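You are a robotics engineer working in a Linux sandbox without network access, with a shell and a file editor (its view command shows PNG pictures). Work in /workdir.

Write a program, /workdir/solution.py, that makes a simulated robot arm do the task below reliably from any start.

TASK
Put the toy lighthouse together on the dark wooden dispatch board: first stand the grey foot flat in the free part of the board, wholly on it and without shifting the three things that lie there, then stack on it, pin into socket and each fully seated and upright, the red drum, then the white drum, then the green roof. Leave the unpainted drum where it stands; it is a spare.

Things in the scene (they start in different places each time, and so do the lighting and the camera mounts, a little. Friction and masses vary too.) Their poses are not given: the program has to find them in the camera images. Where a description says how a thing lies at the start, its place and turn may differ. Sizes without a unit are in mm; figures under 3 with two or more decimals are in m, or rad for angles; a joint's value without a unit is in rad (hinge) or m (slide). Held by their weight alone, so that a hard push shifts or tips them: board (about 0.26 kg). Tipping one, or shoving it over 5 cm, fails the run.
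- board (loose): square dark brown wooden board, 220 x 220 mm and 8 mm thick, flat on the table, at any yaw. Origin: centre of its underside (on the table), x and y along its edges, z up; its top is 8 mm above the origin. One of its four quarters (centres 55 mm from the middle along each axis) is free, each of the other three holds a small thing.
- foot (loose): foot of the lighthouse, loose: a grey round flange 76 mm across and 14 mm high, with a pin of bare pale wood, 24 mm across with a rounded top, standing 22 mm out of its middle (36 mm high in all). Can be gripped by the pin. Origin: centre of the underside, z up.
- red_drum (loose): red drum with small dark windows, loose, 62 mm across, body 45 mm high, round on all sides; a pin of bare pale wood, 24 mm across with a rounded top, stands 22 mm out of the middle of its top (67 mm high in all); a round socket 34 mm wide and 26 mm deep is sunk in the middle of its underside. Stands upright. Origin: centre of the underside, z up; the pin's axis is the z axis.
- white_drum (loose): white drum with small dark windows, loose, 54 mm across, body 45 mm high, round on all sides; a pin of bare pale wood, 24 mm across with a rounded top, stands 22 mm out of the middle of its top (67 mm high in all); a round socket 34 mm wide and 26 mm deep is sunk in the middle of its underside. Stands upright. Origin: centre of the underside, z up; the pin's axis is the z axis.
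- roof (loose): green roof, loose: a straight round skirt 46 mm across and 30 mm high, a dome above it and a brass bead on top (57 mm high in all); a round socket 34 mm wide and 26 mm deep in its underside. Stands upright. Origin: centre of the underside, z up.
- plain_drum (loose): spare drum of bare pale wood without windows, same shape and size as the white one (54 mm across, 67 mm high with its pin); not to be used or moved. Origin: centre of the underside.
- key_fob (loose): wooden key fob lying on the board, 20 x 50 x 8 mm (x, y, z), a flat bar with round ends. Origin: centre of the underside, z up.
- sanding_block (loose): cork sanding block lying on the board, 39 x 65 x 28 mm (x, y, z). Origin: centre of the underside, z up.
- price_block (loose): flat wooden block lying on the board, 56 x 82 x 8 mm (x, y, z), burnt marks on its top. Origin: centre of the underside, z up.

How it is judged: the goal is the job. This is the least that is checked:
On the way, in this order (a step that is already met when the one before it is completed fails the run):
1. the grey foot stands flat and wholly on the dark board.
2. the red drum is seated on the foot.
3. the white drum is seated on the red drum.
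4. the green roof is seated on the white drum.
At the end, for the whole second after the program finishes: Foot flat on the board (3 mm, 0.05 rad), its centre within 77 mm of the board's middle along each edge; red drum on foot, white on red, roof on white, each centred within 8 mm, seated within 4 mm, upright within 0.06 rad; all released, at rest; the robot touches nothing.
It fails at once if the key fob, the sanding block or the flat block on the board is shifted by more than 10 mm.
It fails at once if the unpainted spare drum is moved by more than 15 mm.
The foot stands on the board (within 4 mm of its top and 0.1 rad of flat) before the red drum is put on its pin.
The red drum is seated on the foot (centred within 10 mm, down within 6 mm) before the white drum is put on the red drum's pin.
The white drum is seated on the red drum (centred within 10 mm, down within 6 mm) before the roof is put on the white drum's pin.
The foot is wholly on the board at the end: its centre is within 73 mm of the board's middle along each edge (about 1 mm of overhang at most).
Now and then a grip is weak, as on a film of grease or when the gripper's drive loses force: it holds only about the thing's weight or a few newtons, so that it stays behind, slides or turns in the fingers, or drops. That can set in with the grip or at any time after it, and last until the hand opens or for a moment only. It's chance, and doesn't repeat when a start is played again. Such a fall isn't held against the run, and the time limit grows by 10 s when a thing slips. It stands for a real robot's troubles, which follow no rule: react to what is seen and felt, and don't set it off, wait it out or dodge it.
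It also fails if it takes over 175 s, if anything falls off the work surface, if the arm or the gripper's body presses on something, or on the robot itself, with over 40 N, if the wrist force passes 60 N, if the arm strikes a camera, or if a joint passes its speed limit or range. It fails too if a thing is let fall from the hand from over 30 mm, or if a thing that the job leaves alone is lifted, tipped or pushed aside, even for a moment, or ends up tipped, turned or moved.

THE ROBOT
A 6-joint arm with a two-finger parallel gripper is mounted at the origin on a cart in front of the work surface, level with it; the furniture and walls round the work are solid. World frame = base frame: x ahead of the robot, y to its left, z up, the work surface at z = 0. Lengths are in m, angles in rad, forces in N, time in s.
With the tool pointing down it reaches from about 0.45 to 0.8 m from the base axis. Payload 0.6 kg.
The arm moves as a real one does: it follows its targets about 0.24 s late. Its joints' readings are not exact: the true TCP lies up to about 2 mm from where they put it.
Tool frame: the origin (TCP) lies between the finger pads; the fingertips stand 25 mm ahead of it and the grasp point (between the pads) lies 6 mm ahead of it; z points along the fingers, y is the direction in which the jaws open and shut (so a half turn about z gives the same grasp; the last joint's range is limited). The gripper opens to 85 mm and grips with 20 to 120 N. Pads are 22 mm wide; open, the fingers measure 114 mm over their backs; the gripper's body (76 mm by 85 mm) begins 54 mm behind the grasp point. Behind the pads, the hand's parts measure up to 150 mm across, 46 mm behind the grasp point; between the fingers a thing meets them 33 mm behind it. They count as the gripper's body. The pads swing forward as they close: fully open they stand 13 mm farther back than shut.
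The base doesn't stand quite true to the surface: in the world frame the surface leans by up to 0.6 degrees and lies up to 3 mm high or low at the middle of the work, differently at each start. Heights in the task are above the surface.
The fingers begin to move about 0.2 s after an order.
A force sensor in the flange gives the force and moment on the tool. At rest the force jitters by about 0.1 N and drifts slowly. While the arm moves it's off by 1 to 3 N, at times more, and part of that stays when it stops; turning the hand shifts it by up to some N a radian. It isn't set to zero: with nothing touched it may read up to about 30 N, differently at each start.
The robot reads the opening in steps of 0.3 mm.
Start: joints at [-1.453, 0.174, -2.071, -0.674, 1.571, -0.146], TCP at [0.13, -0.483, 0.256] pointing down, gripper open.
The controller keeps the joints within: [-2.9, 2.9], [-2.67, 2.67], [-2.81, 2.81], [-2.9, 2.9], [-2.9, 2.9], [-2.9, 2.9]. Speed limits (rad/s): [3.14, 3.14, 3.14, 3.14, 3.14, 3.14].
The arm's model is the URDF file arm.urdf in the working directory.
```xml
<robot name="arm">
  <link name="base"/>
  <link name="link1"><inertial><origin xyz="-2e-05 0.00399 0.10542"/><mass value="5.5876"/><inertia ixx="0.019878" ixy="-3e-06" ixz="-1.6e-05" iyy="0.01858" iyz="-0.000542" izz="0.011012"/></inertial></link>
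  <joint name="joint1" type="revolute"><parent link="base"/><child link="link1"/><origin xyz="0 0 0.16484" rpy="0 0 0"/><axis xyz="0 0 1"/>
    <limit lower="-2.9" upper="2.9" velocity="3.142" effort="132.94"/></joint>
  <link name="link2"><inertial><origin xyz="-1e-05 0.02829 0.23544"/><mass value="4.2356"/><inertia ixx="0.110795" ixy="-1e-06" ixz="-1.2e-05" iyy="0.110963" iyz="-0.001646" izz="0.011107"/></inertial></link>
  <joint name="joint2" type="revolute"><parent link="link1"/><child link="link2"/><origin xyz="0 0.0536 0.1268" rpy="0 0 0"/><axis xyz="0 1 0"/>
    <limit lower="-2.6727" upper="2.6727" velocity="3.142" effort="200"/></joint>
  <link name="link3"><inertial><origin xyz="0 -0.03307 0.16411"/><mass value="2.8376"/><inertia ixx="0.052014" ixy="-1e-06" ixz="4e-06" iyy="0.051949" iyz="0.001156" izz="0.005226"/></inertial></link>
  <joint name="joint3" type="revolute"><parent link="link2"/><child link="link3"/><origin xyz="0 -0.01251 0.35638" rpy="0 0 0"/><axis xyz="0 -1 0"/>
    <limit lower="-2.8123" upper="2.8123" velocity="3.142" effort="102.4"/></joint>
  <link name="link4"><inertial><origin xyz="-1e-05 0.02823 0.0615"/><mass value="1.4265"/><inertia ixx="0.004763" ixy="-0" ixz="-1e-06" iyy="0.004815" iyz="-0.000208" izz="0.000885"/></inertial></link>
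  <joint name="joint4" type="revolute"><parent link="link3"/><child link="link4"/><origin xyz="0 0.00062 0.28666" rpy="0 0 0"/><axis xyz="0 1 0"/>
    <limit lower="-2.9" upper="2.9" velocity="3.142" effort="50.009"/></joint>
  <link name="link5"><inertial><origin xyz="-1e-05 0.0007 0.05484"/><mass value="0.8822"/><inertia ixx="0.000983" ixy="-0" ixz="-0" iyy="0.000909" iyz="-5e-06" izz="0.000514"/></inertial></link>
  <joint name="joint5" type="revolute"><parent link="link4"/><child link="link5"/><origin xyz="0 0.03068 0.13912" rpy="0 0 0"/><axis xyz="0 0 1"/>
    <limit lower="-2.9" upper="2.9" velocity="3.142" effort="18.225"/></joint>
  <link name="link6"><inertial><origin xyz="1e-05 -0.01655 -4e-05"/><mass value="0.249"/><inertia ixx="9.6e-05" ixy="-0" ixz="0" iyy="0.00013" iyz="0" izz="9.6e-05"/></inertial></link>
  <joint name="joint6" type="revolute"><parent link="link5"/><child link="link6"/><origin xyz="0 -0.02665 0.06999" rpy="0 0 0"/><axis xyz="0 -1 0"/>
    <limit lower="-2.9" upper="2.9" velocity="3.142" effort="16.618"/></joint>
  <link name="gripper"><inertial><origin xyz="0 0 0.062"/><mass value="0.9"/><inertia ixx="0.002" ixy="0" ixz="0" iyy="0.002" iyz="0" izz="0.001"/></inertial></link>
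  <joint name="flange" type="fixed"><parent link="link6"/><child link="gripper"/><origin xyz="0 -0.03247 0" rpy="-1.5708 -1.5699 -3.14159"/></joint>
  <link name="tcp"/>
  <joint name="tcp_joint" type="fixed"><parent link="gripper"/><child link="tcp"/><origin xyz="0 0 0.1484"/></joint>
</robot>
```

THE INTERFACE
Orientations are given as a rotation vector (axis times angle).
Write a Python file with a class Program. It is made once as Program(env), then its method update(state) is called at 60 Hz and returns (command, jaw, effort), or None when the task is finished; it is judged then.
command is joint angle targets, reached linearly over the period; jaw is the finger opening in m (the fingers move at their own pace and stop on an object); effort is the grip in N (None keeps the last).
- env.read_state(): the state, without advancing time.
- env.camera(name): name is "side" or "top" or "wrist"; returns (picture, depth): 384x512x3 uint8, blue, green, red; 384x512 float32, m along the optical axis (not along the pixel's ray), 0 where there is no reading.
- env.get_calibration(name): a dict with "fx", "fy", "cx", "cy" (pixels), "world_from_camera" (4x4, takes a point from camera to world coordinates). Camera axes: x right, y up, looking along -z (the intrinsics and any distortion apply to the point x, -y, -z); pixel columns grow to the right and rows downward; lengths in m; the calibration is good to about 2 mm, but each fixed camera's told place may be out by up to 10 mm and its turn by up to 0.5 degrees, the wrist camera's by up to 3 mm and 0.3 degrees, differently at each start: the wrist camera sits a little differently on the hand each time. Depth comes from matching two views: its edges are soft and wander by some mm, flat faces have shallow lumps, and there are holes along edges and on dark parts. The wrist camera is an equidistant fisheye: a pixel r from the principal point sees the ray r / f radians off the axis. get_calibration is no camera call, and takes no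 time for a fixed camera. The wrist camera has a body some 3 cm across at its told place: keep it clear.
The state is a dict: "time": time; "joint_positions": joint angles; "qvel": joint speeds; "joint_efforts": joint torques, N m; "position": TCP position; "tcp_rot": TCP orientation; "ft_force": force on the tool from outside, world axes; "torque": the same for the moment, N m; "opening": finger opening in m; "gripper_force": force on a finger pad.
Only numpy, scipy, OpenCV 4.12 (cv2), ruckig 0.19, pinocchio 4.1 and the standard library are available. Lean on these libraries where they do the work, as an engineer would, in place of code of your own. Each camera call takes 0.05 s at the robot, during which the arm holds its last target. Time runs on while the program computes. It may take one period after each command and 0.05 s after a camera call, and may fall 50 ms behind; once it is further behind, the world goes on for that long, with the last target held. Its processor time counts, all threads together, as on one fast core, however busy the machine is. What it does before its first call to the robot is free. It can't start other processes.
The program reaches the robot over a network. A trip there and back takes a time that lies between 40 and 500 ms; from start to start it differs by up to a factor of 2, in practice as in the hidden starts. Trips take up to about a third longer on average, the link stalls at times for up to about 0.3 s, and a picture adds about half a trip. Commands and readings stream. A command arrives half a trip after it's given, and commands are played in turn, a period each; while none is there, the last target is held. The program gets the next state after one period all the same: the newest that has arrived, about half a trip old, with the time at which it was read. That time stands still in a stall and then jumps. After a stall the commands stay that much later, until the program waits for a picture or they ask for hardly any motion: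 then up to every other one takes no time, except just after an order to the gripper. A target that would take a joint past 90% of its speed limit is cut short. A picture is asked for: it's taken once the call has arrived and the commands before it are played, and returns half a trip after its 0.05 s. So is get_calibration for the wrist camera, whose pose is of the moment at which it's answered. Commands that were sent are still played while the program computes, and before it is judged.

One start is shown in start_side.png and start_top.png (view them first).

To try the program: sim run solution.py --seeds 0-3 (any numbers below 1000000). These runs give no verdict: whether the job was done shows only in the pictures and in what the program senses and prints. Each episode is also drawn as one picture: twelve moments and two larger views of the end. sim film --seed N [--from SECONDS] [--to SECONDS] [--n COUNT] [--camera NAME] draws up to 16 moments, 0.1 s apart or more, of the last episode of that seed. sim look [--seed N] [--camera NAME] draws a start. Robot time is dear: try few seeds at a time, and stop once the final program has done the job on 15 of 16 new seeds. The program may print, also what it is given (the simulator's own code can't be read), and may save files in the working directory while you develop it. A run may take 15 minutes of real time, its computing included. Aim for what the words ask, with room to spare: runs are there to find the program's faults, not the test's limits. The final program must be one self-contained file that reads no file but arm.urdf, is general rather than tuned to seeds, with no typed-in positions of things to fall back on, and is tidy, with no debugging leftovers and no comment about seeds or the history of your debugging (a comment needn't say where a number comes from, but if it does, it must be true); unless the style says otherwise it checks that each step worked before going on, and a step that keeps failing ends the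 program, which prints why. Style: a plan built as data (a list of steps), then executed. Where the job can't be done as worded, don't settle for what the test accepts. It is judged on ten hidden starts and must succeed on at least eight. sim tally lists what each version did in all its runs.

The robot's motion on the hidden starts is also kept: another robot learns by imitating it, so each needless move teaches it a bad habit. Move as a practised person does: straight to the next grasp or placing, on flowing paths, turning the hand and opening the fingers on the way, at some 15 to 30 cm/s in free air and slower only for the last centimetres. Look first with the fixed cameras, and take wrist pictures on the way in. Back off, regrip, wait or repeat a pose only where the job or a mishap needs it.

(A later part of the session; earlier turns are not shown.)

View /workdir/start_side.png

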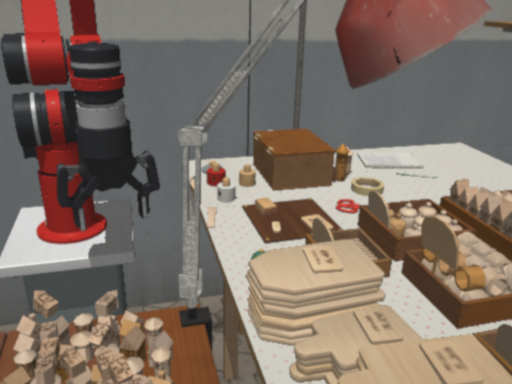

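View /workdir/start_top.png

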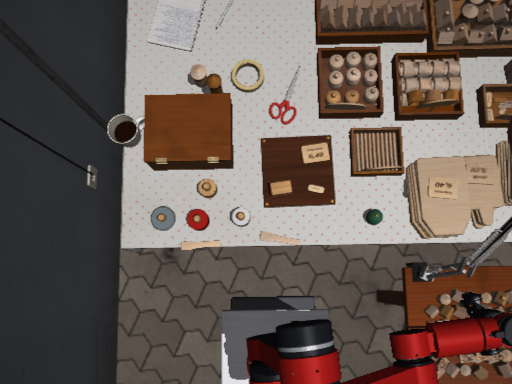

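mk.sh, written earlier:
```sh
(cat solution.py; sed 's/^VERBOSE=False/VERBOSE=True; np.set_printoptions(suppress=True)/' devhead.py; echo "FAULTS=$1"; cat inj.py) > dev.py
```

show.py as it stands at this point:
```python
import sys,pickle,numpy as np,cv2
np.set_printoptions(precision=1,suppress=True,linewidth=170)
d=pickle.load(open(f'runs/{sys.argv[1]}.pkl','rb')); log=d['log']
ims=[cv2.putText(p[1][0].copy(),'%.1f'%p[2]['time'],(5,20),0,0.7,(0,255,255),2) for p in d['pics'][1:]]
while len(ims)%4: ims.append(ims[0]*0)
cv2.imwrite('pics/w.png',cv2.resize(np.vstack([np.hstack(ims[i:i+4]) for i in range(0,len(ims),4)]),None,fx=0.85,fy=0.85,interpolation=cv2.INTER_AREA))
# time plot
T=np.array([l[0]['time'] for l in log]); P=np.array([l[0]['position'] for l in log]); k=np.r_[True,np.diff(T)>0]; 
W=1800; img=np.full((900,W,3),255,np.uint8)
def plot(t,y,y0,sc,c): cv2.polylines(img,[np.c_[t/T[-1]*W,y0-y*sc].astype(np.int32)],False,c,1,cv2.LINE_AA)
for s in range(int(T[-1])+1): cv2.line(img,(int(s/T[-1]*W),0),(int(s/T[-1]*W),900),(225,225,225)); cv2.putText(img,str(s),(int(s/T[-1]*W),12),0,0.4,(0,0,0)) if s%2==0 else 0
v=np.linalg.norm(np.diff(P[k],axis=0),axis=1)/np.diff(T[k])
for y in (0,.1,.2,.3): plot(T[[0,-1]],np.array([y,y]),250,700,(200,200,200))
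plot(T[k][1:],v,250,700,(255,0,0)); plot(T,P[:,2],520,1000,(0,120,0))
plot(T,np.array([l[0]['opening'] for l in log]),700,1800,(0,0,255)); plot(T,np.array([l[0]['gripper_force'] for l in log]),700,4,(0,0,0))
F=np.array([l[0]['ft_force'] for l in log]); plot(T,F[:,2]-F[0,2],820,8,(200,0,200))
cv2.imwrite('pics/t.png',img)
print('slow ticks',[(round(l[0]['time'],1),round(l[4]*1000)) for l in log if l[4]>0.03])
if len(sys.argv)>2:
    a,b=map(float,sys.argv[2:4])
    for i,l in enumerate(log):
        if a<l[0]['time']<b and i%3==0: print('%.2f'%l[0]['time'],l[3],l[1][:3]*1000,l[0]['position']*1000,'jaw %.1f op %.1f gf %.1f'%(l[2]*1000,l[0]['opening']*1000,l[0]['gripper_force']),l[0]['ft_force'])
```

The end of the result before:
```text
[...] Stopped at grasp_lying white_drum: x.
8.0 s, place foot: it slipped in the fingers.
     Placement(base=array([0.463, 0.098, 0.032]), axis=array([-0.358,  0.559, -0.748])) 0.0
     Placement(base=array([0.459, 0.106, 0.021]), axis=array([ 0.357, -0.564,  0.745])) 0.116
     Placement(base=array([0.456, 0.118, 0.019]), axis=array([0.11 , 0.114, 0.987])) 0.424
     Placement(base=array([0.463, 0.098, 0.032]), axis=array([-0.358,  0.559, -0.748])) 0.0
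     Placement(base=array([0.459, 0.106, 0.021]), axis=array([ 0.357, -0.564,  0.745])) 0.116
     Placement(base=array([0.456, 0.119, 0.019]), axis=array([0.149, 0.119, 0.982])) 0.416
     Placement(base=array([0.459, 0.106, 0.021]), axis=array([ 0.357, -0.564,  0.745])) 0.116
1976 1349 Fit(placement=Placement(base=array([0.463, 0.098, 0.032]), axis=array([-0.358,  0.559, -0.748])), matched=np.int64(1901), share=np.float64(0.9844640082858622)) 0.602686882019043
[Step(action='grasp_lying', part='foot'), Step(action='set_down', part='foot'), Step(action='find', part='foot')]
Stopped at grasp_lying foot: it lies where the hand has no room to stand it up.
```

```bash
cd /workdir; cat >> mk.sh <<'E'
sed -i 's/if VERBOSE: print(.   fit/if 0: print(\x27   fit/' dev.py
E
sh mk.sh "{'white_drum':('lay',3.1),'roof':('lay',1.6)}"; sim run dev.py --seeds 5-5;  sh mk.sh "{'foot':('open',45,6),'red_drum':('open',45,5),'white_drum':('open',42,5),'roof':('open',50,5)}"; sim run dev.py --seeds 3-3; sim run dev.py --seeds 7-7
```

```text
seed 5: ran (150.47 s, 4.0 s of it while the program computed)
  peaks (forces smoothed over 0.04 s; joint_speed as a share of its limit): {'wrist_N': 25.98, 'joint_speed': 0.9}
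  printed:
    0.06 survey None [ 0.129 -0.478  0.248 -1.308  0.02 ]
    0.66 approach foot [ 0.129 -0.478  0.248 -1.308  0.02 ]
    5.30 grasp foot [0.415 0.355 0.115 0.725 0.   ]
    6.62 place foot [0.424 0.376 0.044 0.725 0.   ]
    7.2 s, place foot: it slipped in the fingers.
    7.67 recover foot [0.456 0.29  0.114 0.725 0.   ]
    7.86 find foot [0.456 0.29  0.114 0.725 0.   ]
    9.10 grasp foot [0.407 0.354 0.14  0.725 0.   ]
    10.81 place foot [0.427 0.369 0.043 0.725 0.   ]
    11.4 s, place foot: it slipped in the fingers.
    11.88 recover foot [0.461 0.277 0.12  0.725 0.   ]
    12.09 find foot [0.461 0.277 0.12  0.725 0.   ]
    13.24 grasp foot [0.409 0.348 0.14  0.725 0.   ]
    14.87 place foot [0.431 0.364 0.043 0.725 0.   ]
    18.88 check foot [ 0.624 -0.089  0.049  0.725  0.   ]
    19.22 approach red_drum [ 0.624 -0.089  0.049  0.725  0.   ]
    21.07 grasp red_drum [0.441 0.087 0.115 0.725 0.   ]
    22.46 place red_drum [0.427 0.105 0.039 0.725 0.   ]
    25.89 check red_drum [ 0.626 -0.09   0.061  0.725  0.   ]
    26.22 approach white_drum [ 0.626 -0.09   0.061  0.725  0.   ]
    28.16 grasp white_drum [ 0.406 -0.181  0.112  0.725  0.   ]
    29.57 place white_drum [ 0.393 -0.194  0.036  0.725  0.   ]
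      INJECT lay (np.float64(0.646455083183529), array([ 0.42352783, -0.19601771,  0.04003818,  0.6       , -1.1       ]))
    33.0 s, place white_drum: injected.
    33.48 recover white_drum [ 0.424 -0.196  0.04   0.6   -1.1  ]
    33.48 find white_drum [ 0.424 -0.196  0.04   0.6   -1.1  ]
    35.47 grasp_lying white_drum [ 0.403 -0.21   0.134  0.6    0.   ]
    38.08 set_down white_drum [ 0.424 -0.198  0.025  0.668 -0.8  ]
    41.43 find white_drum [ 0.425 -0.194  0.028  0.668  0.776]
    43.29 grasp white_drum [ 0.405 -0.21   0.134  0.668  0.   ]
    45.00 place white_drum [ 0.428 -0.192  0.036  0.668  0.   ]
    48.27 check white_drum [ 0.628 -0.089  0.105  0.668  0.   ]
    48.62 approach roof [ 0.628 -0.089  0.105  0.668  0.   ]
    50.70 grasp roof [0.529 0.186 0.144 0.674 0.   ]
    52.41 place roof [0.517 0.211 0.031 0.687 0.   ]
      INJECT lay (np.float64(0.0512325011087027), array([ 0.49486197,  0.27873523,  0.03666276, -1.6       , -1.1       ]))
    57.7 s, place roof: injected.
    58.13 recover roof [ 0.495  0.279  0.037 -1.6   -1.1  ]
    58.13 find roof [ 0.495  0.279  0.037 -1.6   -1.1  ]
    60.17 grasp_lying roof [ 0.495  0.304  0.138 -1.587  0.   ]
    62.82 set_down roof [ 0.495  0.279  0.025 -1.607 -0.8  ]
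    67.97 find roof [0.494 0.276 0.03  1.593 0.752]
    69.89 grasp_lying roof [0.495 0.251 0.138 1.593 0.   ]
    72.36 set_down roof [0.495 0.279 0.031 1.823 0.8  ]
    77.26 find roof [ 0.494  0.285  0.039 -1.377 -1.15 ]
    79.33 grasp_lying roof [ 0.489  0.31   0.138 -1.377  0.   ]
    83.42 set_down roof [0.493 0.28  0.027 1.763 0.8  ]
    88.71 find roof [ 0.495  0.282  0.03  -1.437 -1.147]
    90.83 grasp_lying roof [ 0.492  0.306  0.138 -1.437  0.   ]
    93.23 set_down roof [ 0.494  0.283  0.032 -1.384  0.4  ]
    96.72 find roof [ 0.494  0.293  0.037 -1.384 -1.15 ]
    98.94 grasp_lying roof [ 0.49   0.317  0.139 -1.384  0.   ]
    101.09 set_down roof [ 0.493  0.303  0.031 -1.354  0.   ]
    104.13 find roof [ 0.468  0.318  0.029 -1.354  0.77 ]
    105.97 grasp_lying roof [ 0.462  0.343  0.139 -1.354  0.   ]
    108.43 set_down roof [ 0.472  0.321  0.026 -1.328 -0.8  ]
    112.16 find roof [ 0.476  0.324  0.028 -1.328  0.757]
    114.01 grasp_lying roof [ 0.47   0.348  0.139 -1.328  0.   ]
    116.44 set_down roof [ 0.477  0.322  0.031 -1.644  0.8  ]
    119.71 find roof [ 0.476  0.332  0.04  -1.644 -0.964]
    121.68 grasp_lying roof [ 0.474  0.357  0.139 -1.491  0.   ]
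    124.12 set_down roof [ 0.467  0.324  0.025 -1.637 -0.8  ]
    127.80 find roof [ 0.466  0.325  0.029 -1.237  0.742]
    129.74 grasp_lying roof [ 0.458  0.348  0.139 -1.237  0.   ]
    132.39 set_down roof [ 0.463  0.325  0.034 -0.897  0.   ]
    134.90 find roof [ 0.464  0.331  0.032 -1.297 -0.33 ]
    136.60 grasp_lying roof [ 0.458  0.355  0.139 -1.297  0.   ]
    138.73 set_down roof [ 0.463  0.334  0.033 -0.984  0.   ]
    140.7 s, set_down roof: the hand met something.
    141.05 recover roof [ 0.465  0.344  0.041 -1.384 -0.305]
    141.57 set_down roof [ 0.465  0.344  0.041 -1.384 -0.305]
    143.3 s, set_down roof: the hand met something.
    143.62 recover roof [ 0.464  0.355  0.042 -1.384 -0.522]
    144.15 set_down roof [ 0.464  0.355  0.042 -1.384 -0.522]
    146.0 s, set_down roof: the hand met something.
    146.31 recover roof [ 0.434  0.386  0.041 -1.384 -0.689]
    146.87 set_down roof [ 0.434  0.386  0.041 -1.384 -0.689]
    148.4 s, set_down roof: the hand met something.
    Stopped: the roof keeps going wrong.
    saved 859585906 foot on board [ 56.2 -56.1] offsets [[2.2, 0.4, 0.3], [0.9, 0.2, -0.7], [0.1, -0.1, 0.2], [-175.5, 440.6, -74.2]]
seed 5 drawn, picture: /workdir/pics/film_36_5.png
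1 run
seed 3: ran (37.93 s, 0.68 s of it while the program computed)
  peaks (forces smoothed over 0.04 s; joint_speed as a share of its limit): {'wrist_N': 3.54, 'joint_speed': 0.36}
  printed:
    0.05 survey None [ 0.129 -0.478  0.251 -1.308  0.014]
    0.49 approach foot [ 0.129 -0.478  0.251 -1.308  0.014]
    3.05 grasp foot [ 0.377 -0.235  0.124 -0.513  0.   ]
    4.45 place foot [ 0.394 -0.209  0.041 -0.513  0.   ]
      INJECT foot ('open', 45, 6) 5.1833
    5.5 s, place foot: it slipped in the fingers.
    6.02 recover foot [ 0.519 -0.007  0.102 -0.513  0.   ]
    6.21 find foot [ 0.519 -0.007  0.102 -0.513  0.   ]
    7.59 grasp foot [ 0.441 -0.083  0.137 -0.513  0.   ]
    9.32 place foot [ 0.394 -0.131  0.041 -0.513  0.   ]
    9.9 s, place foot: it slipped in the fingers.
    10.33 recover foot [ 0.441 -0.08   0.11  -0.513  0.   ]
    10.51 find foot [ 0.441 -0.08   0.11  -0.513  0.   ]
    11.59 grasp foot [ 0.41  -0.128  0.137 -0.513  0.   ]
    13.26 place foot [ 0.394 -0.129  0.041 -0.513  0.   ]
    16.14 check foot [ 0.561 -0.002  0.053 -0.513  0.   ]
    16.58 approach red_drum [ 0.561 -0.002  0.053 -0.513  0.   ]
    18.07 grasp red_drum [ 0.435  0.08   0.113 -0.513  0.   ]
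    19.39 place red_drum [ 0.42   0.089  0.04  -0.513  0.   ]
      INJECT red_drum ('open', 45, 5) 20.125
    22.41 check red_drum [ 0.561 -0.001  0.065 -0.513  0.   ]
    22.75 approach white_drum [ 0.561 -0.001  0.065 -0.513  0.   ]
    24.91 grasp white_drum [ 0.428  0.293  0.114 -0.513  0.   ]
    26.29 place white_drum [ 0.416  0.312  0.04  -0.513  0.   ]
      INJECT white_drum ('open', 42, 5) 26.9667
    29.93 check white_drum [ 0.562  0.     0.109 -0.513  0.   ]
    30.23 approach roof [ 0.562  0.     0.109 -0.513  0.   ]
    32.03 grasp roof [ 0.442  0.197  0.107 -0.513  0.   ]
    33.41 place roof [ 0.431  0.21   0.031 -0.513  0.   ]
      INJECT roof ('open', 50, 5) 34.2167
    34.6 s, place roof: it slipped in the fingers.
    35.02 recover roof [ 0.526  0.029  0.198 -0.513  0.   ]
    35.24 find roof [ 0.526  0.029  0.198 -0.513  0.   ]
    36.38 grasp_lying roof [ 0.469  0.104  0.139 -0.513  0.   ]
    Stopped at grasp_lying roof: it lies where the hand has no room to stand it up.
    saved 864479068 foot on board [55.4 54.1] offsets [[1.1, 0.8, -0.5], [0.6, 0.8, -0.2], [-0.2, -0.1, -0.0], [-39.2, 131.3, -70.3]]
seed 3 drawn, picture: /workdir/pics/film_37_3.png
1 run
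seed 7: ran (96.57 s, 1.97 s of it while the program computed)
  peaks (forces smoothed over 0.04 s; joint_speed as a share of its limit): {'wrist_N': 10.3, 'joint_speed': 0.79}
  printed:
    0.07 survey None [ 0.129 -0.478  0.248 -1.308  0.02 ]
    0.54 approach foot [ 0.129 -0.478  0.248 -1.308  0.02 ]
    4.28 grasp foot [0.436 0.107 0.119 0.273 0.   ]
    5.61 place foot [0.443 0.127 0.045 0.273 0.   ]
      INJECT foot ('open', 45, 6) 6.3583
    6.8 s, place foot: it slipped in the fingers.
    7.07 recover foot [ 0.552 -0.055  0.101  0.273  0.   ]
    7.27 find foot [ 0.552 -0.055  0.101  0.273  0.   ]
    8.53 grasp foot [0.488 0.005 0.141 0.273 0.   ]
    10.12 place foot [ 0.523 -0.01   0.06   0.273  0.   ]
    12.93 check foot [ 0.625 -0.126  0.053  0.273  0.   ]
    13.31 approach red_drum [ 0.625 -0.126  0.053  0.273  0.   ]
    15.94 grasp red_drum [0.462 0.319 0.12  0.273 0.   ]
    17.35 place red_drum [0.449 0.338 0.045 0.273 0.   ]
      INJECT red_drum ('open', 45, 5) 18.1333
    21.58 check red_drum [ 0.625 -0.126  0.065  0.273  0.   ]
    21.96 approach white_drum [ 0.625 -0.126  0.065  0.273  0.   ]
    24.99 grasp white_drum [0.501 0.403 0.121 0.273 0.   ]
    26.34 place white_drum [0.501 0.42  0.046 0.273 0.   ]
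      INJECT white_drum ('open', 42, 5) 27.0333
    30.88 check white_drum [ 0.627 -0.126  0.111  0.273  0.   ]
    31.21 approach roof [ 0.627 -0.126  0.111  0.273  0.   ]
    33.63 grasp roof [0.49  0.198 0.11  0.721 0.   ]
    35.03 place roof [0.478 0.217 0.034 0.721 0.   ]
      INJECT roof ('open', 50, 5) 35.85
    36.2 s, place roof: it slipped in the fingers.
    36.70 recover roof [ 0.561 -0.026  0.156  0.721  0.   ]
    36.91 find roof [ 0.561 -0.026  0.156  0.721  0.   ]
    38.00 grasp_lying roof [0.507 0.056 0.141 0.721 0.   ]
    40.46 set_down roof [0.546 0.071 0.039 1.404 0.   ]
    43.36 find roof [ 0.487  0.12   0.033  1.804 -0.347]
    45.14 grasp_lying roof [0.492 0.096 0.141 1.804 0.   ]
    47.65 set_down roof [0.487 0.124 0.034 2.106 0.8  ]
    51.55 find roof [ 0.489  0.12   0.035  2.106 -1.048]
    53.59 grasp_lying roof [0.501 0.098 0.141 2.106 0.   ]
    55.82 set_down roof [0.487 0.125 0.031 2.086 0.   ]
    58.49 find roof [0.483 0.13  0.033 2.086 0.384]
    60.11 grasp_lying roof [0.495 0.108 0.141 2.086 0.   ]
    64.27 set_down roof [ 0.486  0.13   0.03  -1.042  0.4  ]
    67.88 find roof [ 0.484  0.13   0.028 -1.442 -1.15 ]
    70.05 grasp_lying roof [ 0.481  0.155  0.141 -1.442  0.   ]
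    72.69 set_down roof [ 0.484  0.13   0.035 -0.715  0.6  ]
    76.37 find roof [ 0.481  0.132  0.035 -1.115 -1.15 ]
    78.45 grasp_lying roof [ 0.47   0.154  0.141 -1.115  0.   ]
    82.43 set_down roof [0.483 0.133 0.03  2.069 0.8  ]
    86.02 find roof [ 0.454  0.109  0.033  1.269 -1.146]
    88.20 grasp roof [0.446 0.085 0.14  1.269 0.   ]
    89.91 place roof [0.455 0.113 0.034 1.269 0.   ]
    93.44 check roof [ 0.627 -0.126  0.147  1.269  0.   ]
    93.83 withdraw None [ 0.627 -0.126  0.147  1.269  0.   ]
    The lighthouse is built.
    saved 231841757 foot on board [-55.1 -56.2] offsets [[0.3, 0.9, -0.4], [0.7, 0.2, -0.1], [0.9, -0.4, 1.3], [-0.1, -0.3, -0.6]]
seed 7 drawn, picture: /workdir/pics/film_38_7.png
1 run
```

```bash
cd /workdir; python3 show.py 859585906 6.4 7.5 | tail -n +2; python3 show.py 859585906 10.7 11.7 | tail -n +2; python3 show.py 864479068 9.2 10.1 | tail -n +2; python3 - <<'E'
import pickle,cv2,numpy as np
a=pickle.load(open('runs/859585906.pkl','rb'))
ps=[p for p in a['pics'] if p[2]['time']>58][:12]
ims=[cv2.putText(p[1][0].copy(),'%.1f'%p[2]['time'],(5,20),0,0.7,(0,255,255),2) for p in ps]
cv2.imwrite('pics/w.png',cv2.resize(np.vstack([np.hstack(ims[i:i+4]) for i in range(0,len(ims),4)]),None,fx=0.9,fy=0.9))
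E
```

View /workdir/pics/w.png

```text
6.46 grasp foot [423.9 376.3  43.9] [423.9 376.3  43.9] jaw 0.0 op 40.8 gf 0.0 [  0.4 -10.3  -1.7]
6.50 grasp foot [423.9 376.3  43.9] [424.1 376.4  44.1] jaw 0.0 op 34.7 gf 0.0 [  0.5 -10.5  -1.4]
6.55 grasp foot [423.9 376.3  43.9] [424.2 376.5  44.3] jaw 0.0 op 27.3 gf 0.0 [  0.  -10.6  -1.2]
6.60 grasp foot [423.9 376.3  43.9] [424.3 376.7  44.5] jaw 0.0 op 22.8 gf 22.8 [  0.1 -10.6  -2.3]
6.66 place foot [423.9 376.3  44. ] [424.3 376.6  44.4] jaw 0.0 op 22.8 gf 22.9 [  0.4 -10.6  -0.9]
6.71 place foot [423.9 376.3  44.4] [424.3 376.6  44.4] jaw 0.0 op 22.8 gf 23.0 [  0.5 -11.3  -0.2]
6.76 place foot [423.9 376.3  45.7] [424.3 376.6  44.4] jaw 0.0 op 22.8 gf 22.9 [  0.2 -11.4  -0.9]
6.80 place foot [424.  376.1  48.4] [424.3 376.6  44.4] jaw 0.0 op 22.8 gf 22.9 [  0.1 -11.1  -0.7]
6.86 place foot [424.2 375.4  52.9] [424.2 376.6  44.3] jaw 0.0 op 23.3 gf 8.3 [  0.  -10.8  -0.9]
6.89 place foot [425.  373.3  58.7] [424.2 376.5  44.3] jaw 0.0 op 23.6 gf 6.0 [ -0.1 -10.9  -1.4]
6.96 place foot [426.6 369.   65.4] [424.1 376.5  44.3] jaw 0.0 op 23.6 gf 5.6 [  0.3 -10.6  -1.8]
6.99 place foot [429.  362.3  72.4] [423.8 376.2  44.5] jaw 0.0 op 23.6 gf 5.3 [  0.2 -10.4  -2.6]
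7.05 place foot [432.3 353.3  79.2] [423.2 375.8  46.2] jaw 0.0 op 23.6 gf 4.8 [  0.  -10.9  -2.9]
7.10 place foot [436.2 342.6  85.6] [423.  375.5  50. ] jaw 0.0 op 23.6 gf 3.9 [ -0.7 -10.1  -2.9]
7.13 place foot [440.4 331.1  91.9] [423.3 374.9  53.7] jaw 0.0 op 23.6 gf 2.8 [ -1.4 -10.1  -2.5]
7.17 place foot [444.7 319.3  98.1] [424.  373.5  58. ] jaw 0.0 op 23.3 gf 3.1 [-1.7 -9.  -1.7]
7.26 place foot [448.7 308.4 103.9] [428.2 364.7  71.2] jaw 0.0 op 9.8 gf 0.0 [ -0.3 -10.4  -1.1]
7.31 place foot [451.8 300.  108.4] [431.5 356.4  78.1] jaw 0.0 op 1.9 gf 0.0 [-1.  -9.9 -1.4]
7.36 place foot [454.  294.1 111.5] [435.3 346.4  84.7] jaw 0.0 op 0.0 gf 0.0 [-0.1 -9.5 -0.8]
7.39 place foot [455.2 290.7 113.3] [438. 339.  89.] jaw 0.0 op 0.0 gf 0.0 [  0.8 -12.   -1.7]
7.44 place foot [455.5 289.9 113.7] [442.3 327.4  95.3] jaw 0.0 op 0.0 gf 0.0 [ -0.1 -11.1  -0.9]
10.72 grasp foot [427.  369.4  43.2] [427.3 369.6  43.6] jaw 0.0 op 29.7 gf 0.0 [  0.2 -10.9  -1.2]
10.77 grasp foot [427.  369.4  43.2] [427.4 369.7  43.8] jaw 0.0 op 22.8 gf 25.2 [  0.4 -11.3   0.9]
10.81 place foot [427.  369.4  43.2] [427.5 369.8  43.8] jaw 0.0 op 22.8 gf 23.3 [  0.5 -10.5  -0.5]
10.86 place foot [427.  369.4  43.3] [427.5 369.7  43.8] jaw 0.0 op 22.8 gf 23.2 [  0.1 -10.5  -1.2]
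10.91 place foot [427.  369.4  44. ] [427.5 369.8  43.8] jaw 0.0 op 22.8 gf 23.3 [ -0.2 -10.8  -0.8]
10.95 place foot [427.  369.4  45.7] [427.5 369.8  43.8] jaw 0.0 op 22.8 gf 23.3 [  0.1 -10.8  -0.2]
11.02 place foot [427.  369.2  49.1] [427.5 369.8  43.8] jaw 0.0 op 22.8 gf 23.0 [ -0.3 -10.9  -0.6]
11.07 place foot [427.4 368.2  54. ] [427.4 369.7  43.7] jaw 0.0 op 23.6 gf 6.7 [  0.1 -10.6  -0.8]
11.12 place foot [428.3 365.7  60.3] [427.4 369.7  43.7] jaw 0.0 op 23.6 gf 5.1 [  0.3 -10.8  -0.9]
11.17 place foot [430.1 360.9  67.4] [427.4 369.7  43.7] jaw 0.0 op 23.6 gf 4.8 [  0.2 -10.5  -1. ]
11.22 place foot [432.7 353.6  74.5] [427.2 369.5  43.7] jaw 0.0 op 23.6 gf 4.7 [  0.6 -10.6  -1.8]
11.26 place foot [436.1 344.3  81.4] [426.5 369.1  44.2] jaw 0.0 op 23.6 gf 4.6 [ -0.1 -10.4  -2.6]
11.31 place foot [440.1 333.4  88.1] [426.  368.7  46.4] jaw 0.0 op 23.6 gf 4.1 [  0.1 -10.1  -3.3]
11.36 place foot [444.3 322.   94.6] [425.9 368.4  50.9] jaw 0.0 op 23.6 gf 3.1 [-0.3 -9.7 -3. ]
11.38 place foot [448.5 310.3 101.2] [426.2 367.9  53.9] jaw 0.0 op 23.6 gf 2.3 [-0.6 -9.  -2.6]
11.46 place foot [452.7 298.9 107.5] [428.7 363.3  64.5] jaw 0.0 op 17.8 gf 0.0 [-1.1 -9.7 -1.4]
11.49 place foot [456.  289.8 112.6] [430.4 359.6  69.4] jaw 0.0 op 12.2 gf 0.0 [-0.7 -9.  -1.5]
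11.57 place foot [458.4 283.1 116.3] [435.1 347.5  80.2] jaw 0.0 op 0.8 gf 0.0 [ 0.1 -9.7 -1.8]
11.61 place foot [459.9 279.  118.7] [438.3 339.   85.9] jaw 0.0 op 0.0 gf 0.0 [ 0.7 -9.2 -1. ]
11.66 place foot [460.6 277.3 119.6] [442.4 327.8  92.5] jaw 0.0 op 0.0 gf 0.0 [ -0.2 -10.   -0.7]
9.22 grasp foot [ 393.9 -131.4   40.7] [ 394.2 -131.9   40.8] jaw 0.0 op 34.7 gf 0.0 [ 1.3  0.3 -0.1]
9.28 grasp foot [ 393.9 -131.4   40.7] [ 394.4 -131.9   41. ] jaw 0.0 op 27.3 gf 0.0 [0.9 0.1 0. ]
9.30 grasp foot [ 393.9 -131.4   40.7] [ 394.5 -131.9   41.1] jaw 0.0 op 23.6 gf 4.7 [2.  3.2 2.2]
9.38 place foot [ 393.9 -131.4   40.7] [ 394.6 -132.    41.2] jaw 0.0 op 22.8 gf 22.3 [1.3 0.5 0.9]
9.43 place foot [ 393.9 -131.4   41.1] [ 394.6 -132.    41.2] jaw 0.0 op 22.8 gf 22.3 [0.9 0.2 1.3]
9.47 place foot [ 393.9 -131.4   42.5] [ 394.6 -132.    41.2] jaw 0.0 op 22.8 gf 22.3 [1.1 0.2 1.1]
9.52 place foot [ 393.9 -131.4   45.2] [ 394.6 -132.    41.2] jaw 0.0 op 22.8 gf 22.3 [1.2 0.2 0.4]
9.55 place foot [ 394.2 -131.1   49.8] [ 394.6 -132.    41.2] jaw 0.0 op 22.8 gf 18.5 [1.2 0.2 0. ]
9.62 place foot [ 395.2 -130.    56. ] [ 394.4 -131.9   41.1] jaw 0.0 op 23.6 gf 4.3 [1.6 0.3 0.3]
9.68 place foot [ 397.4 -127.7   63.4] [ 393.9 -131.7   41.1] jaw 0.0 op 23.6 gf 4.0 [ 1.4 -0.2 -0.6]
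9.72 place foot [ 401.2 -123.6   71.5] [ 393.3 -131.3   42.2] jaw 0.0 op 23.6 gf 3.1 [ 1.2  0.1 -1. ]
9.77 place foot [ 406.6 -117.7   79.5] [ 393.1 -131.1   44.5] jaw 0.0 op 23.6 gf 2.6 [ 1.3  0.3 -0.6]
9.82 place foot [ 413.5 -110.3   87.2] [ 393.5 -130.6   49.8] jaw 0.0 op 23.6 gf 2.2 [ 0.8 -0.5 -1. ]
9.86 place foot [ 421.3 -101.9   93.9] [ 394.2 -129.8   53.7] jaw 0.0 op 22.3 gf 0.6 [ 1.1  0.6 -0.4]
9.93 place foot [428.8 -93.8  99.8] [ 396.8 -126.5   63.1] jaw 0.0 op 11.4 gf 0.0 [ 1.2 -0.9  0.3]
9.96 place foot [434.6 -87.6 104.3] [ 399.  -123.7   68.1] jaw 0.0 op 6.1 gf 0.0 [ 0.1 -0.9 -1.1]
10.02 place foot [438.6 -83.2 107.5] [ 405.1 -117.5   77.5] jaw 0.0 op 0.3 gf 0.0 [ 0.2  0.2 -0.9]
10.07 place foot [440.9 -80.7 109.3] [ 411.9 -110.5   85.2] jaw 0.0 op 0.0 gf 0.0 [1.1 0.8 0. ]
```

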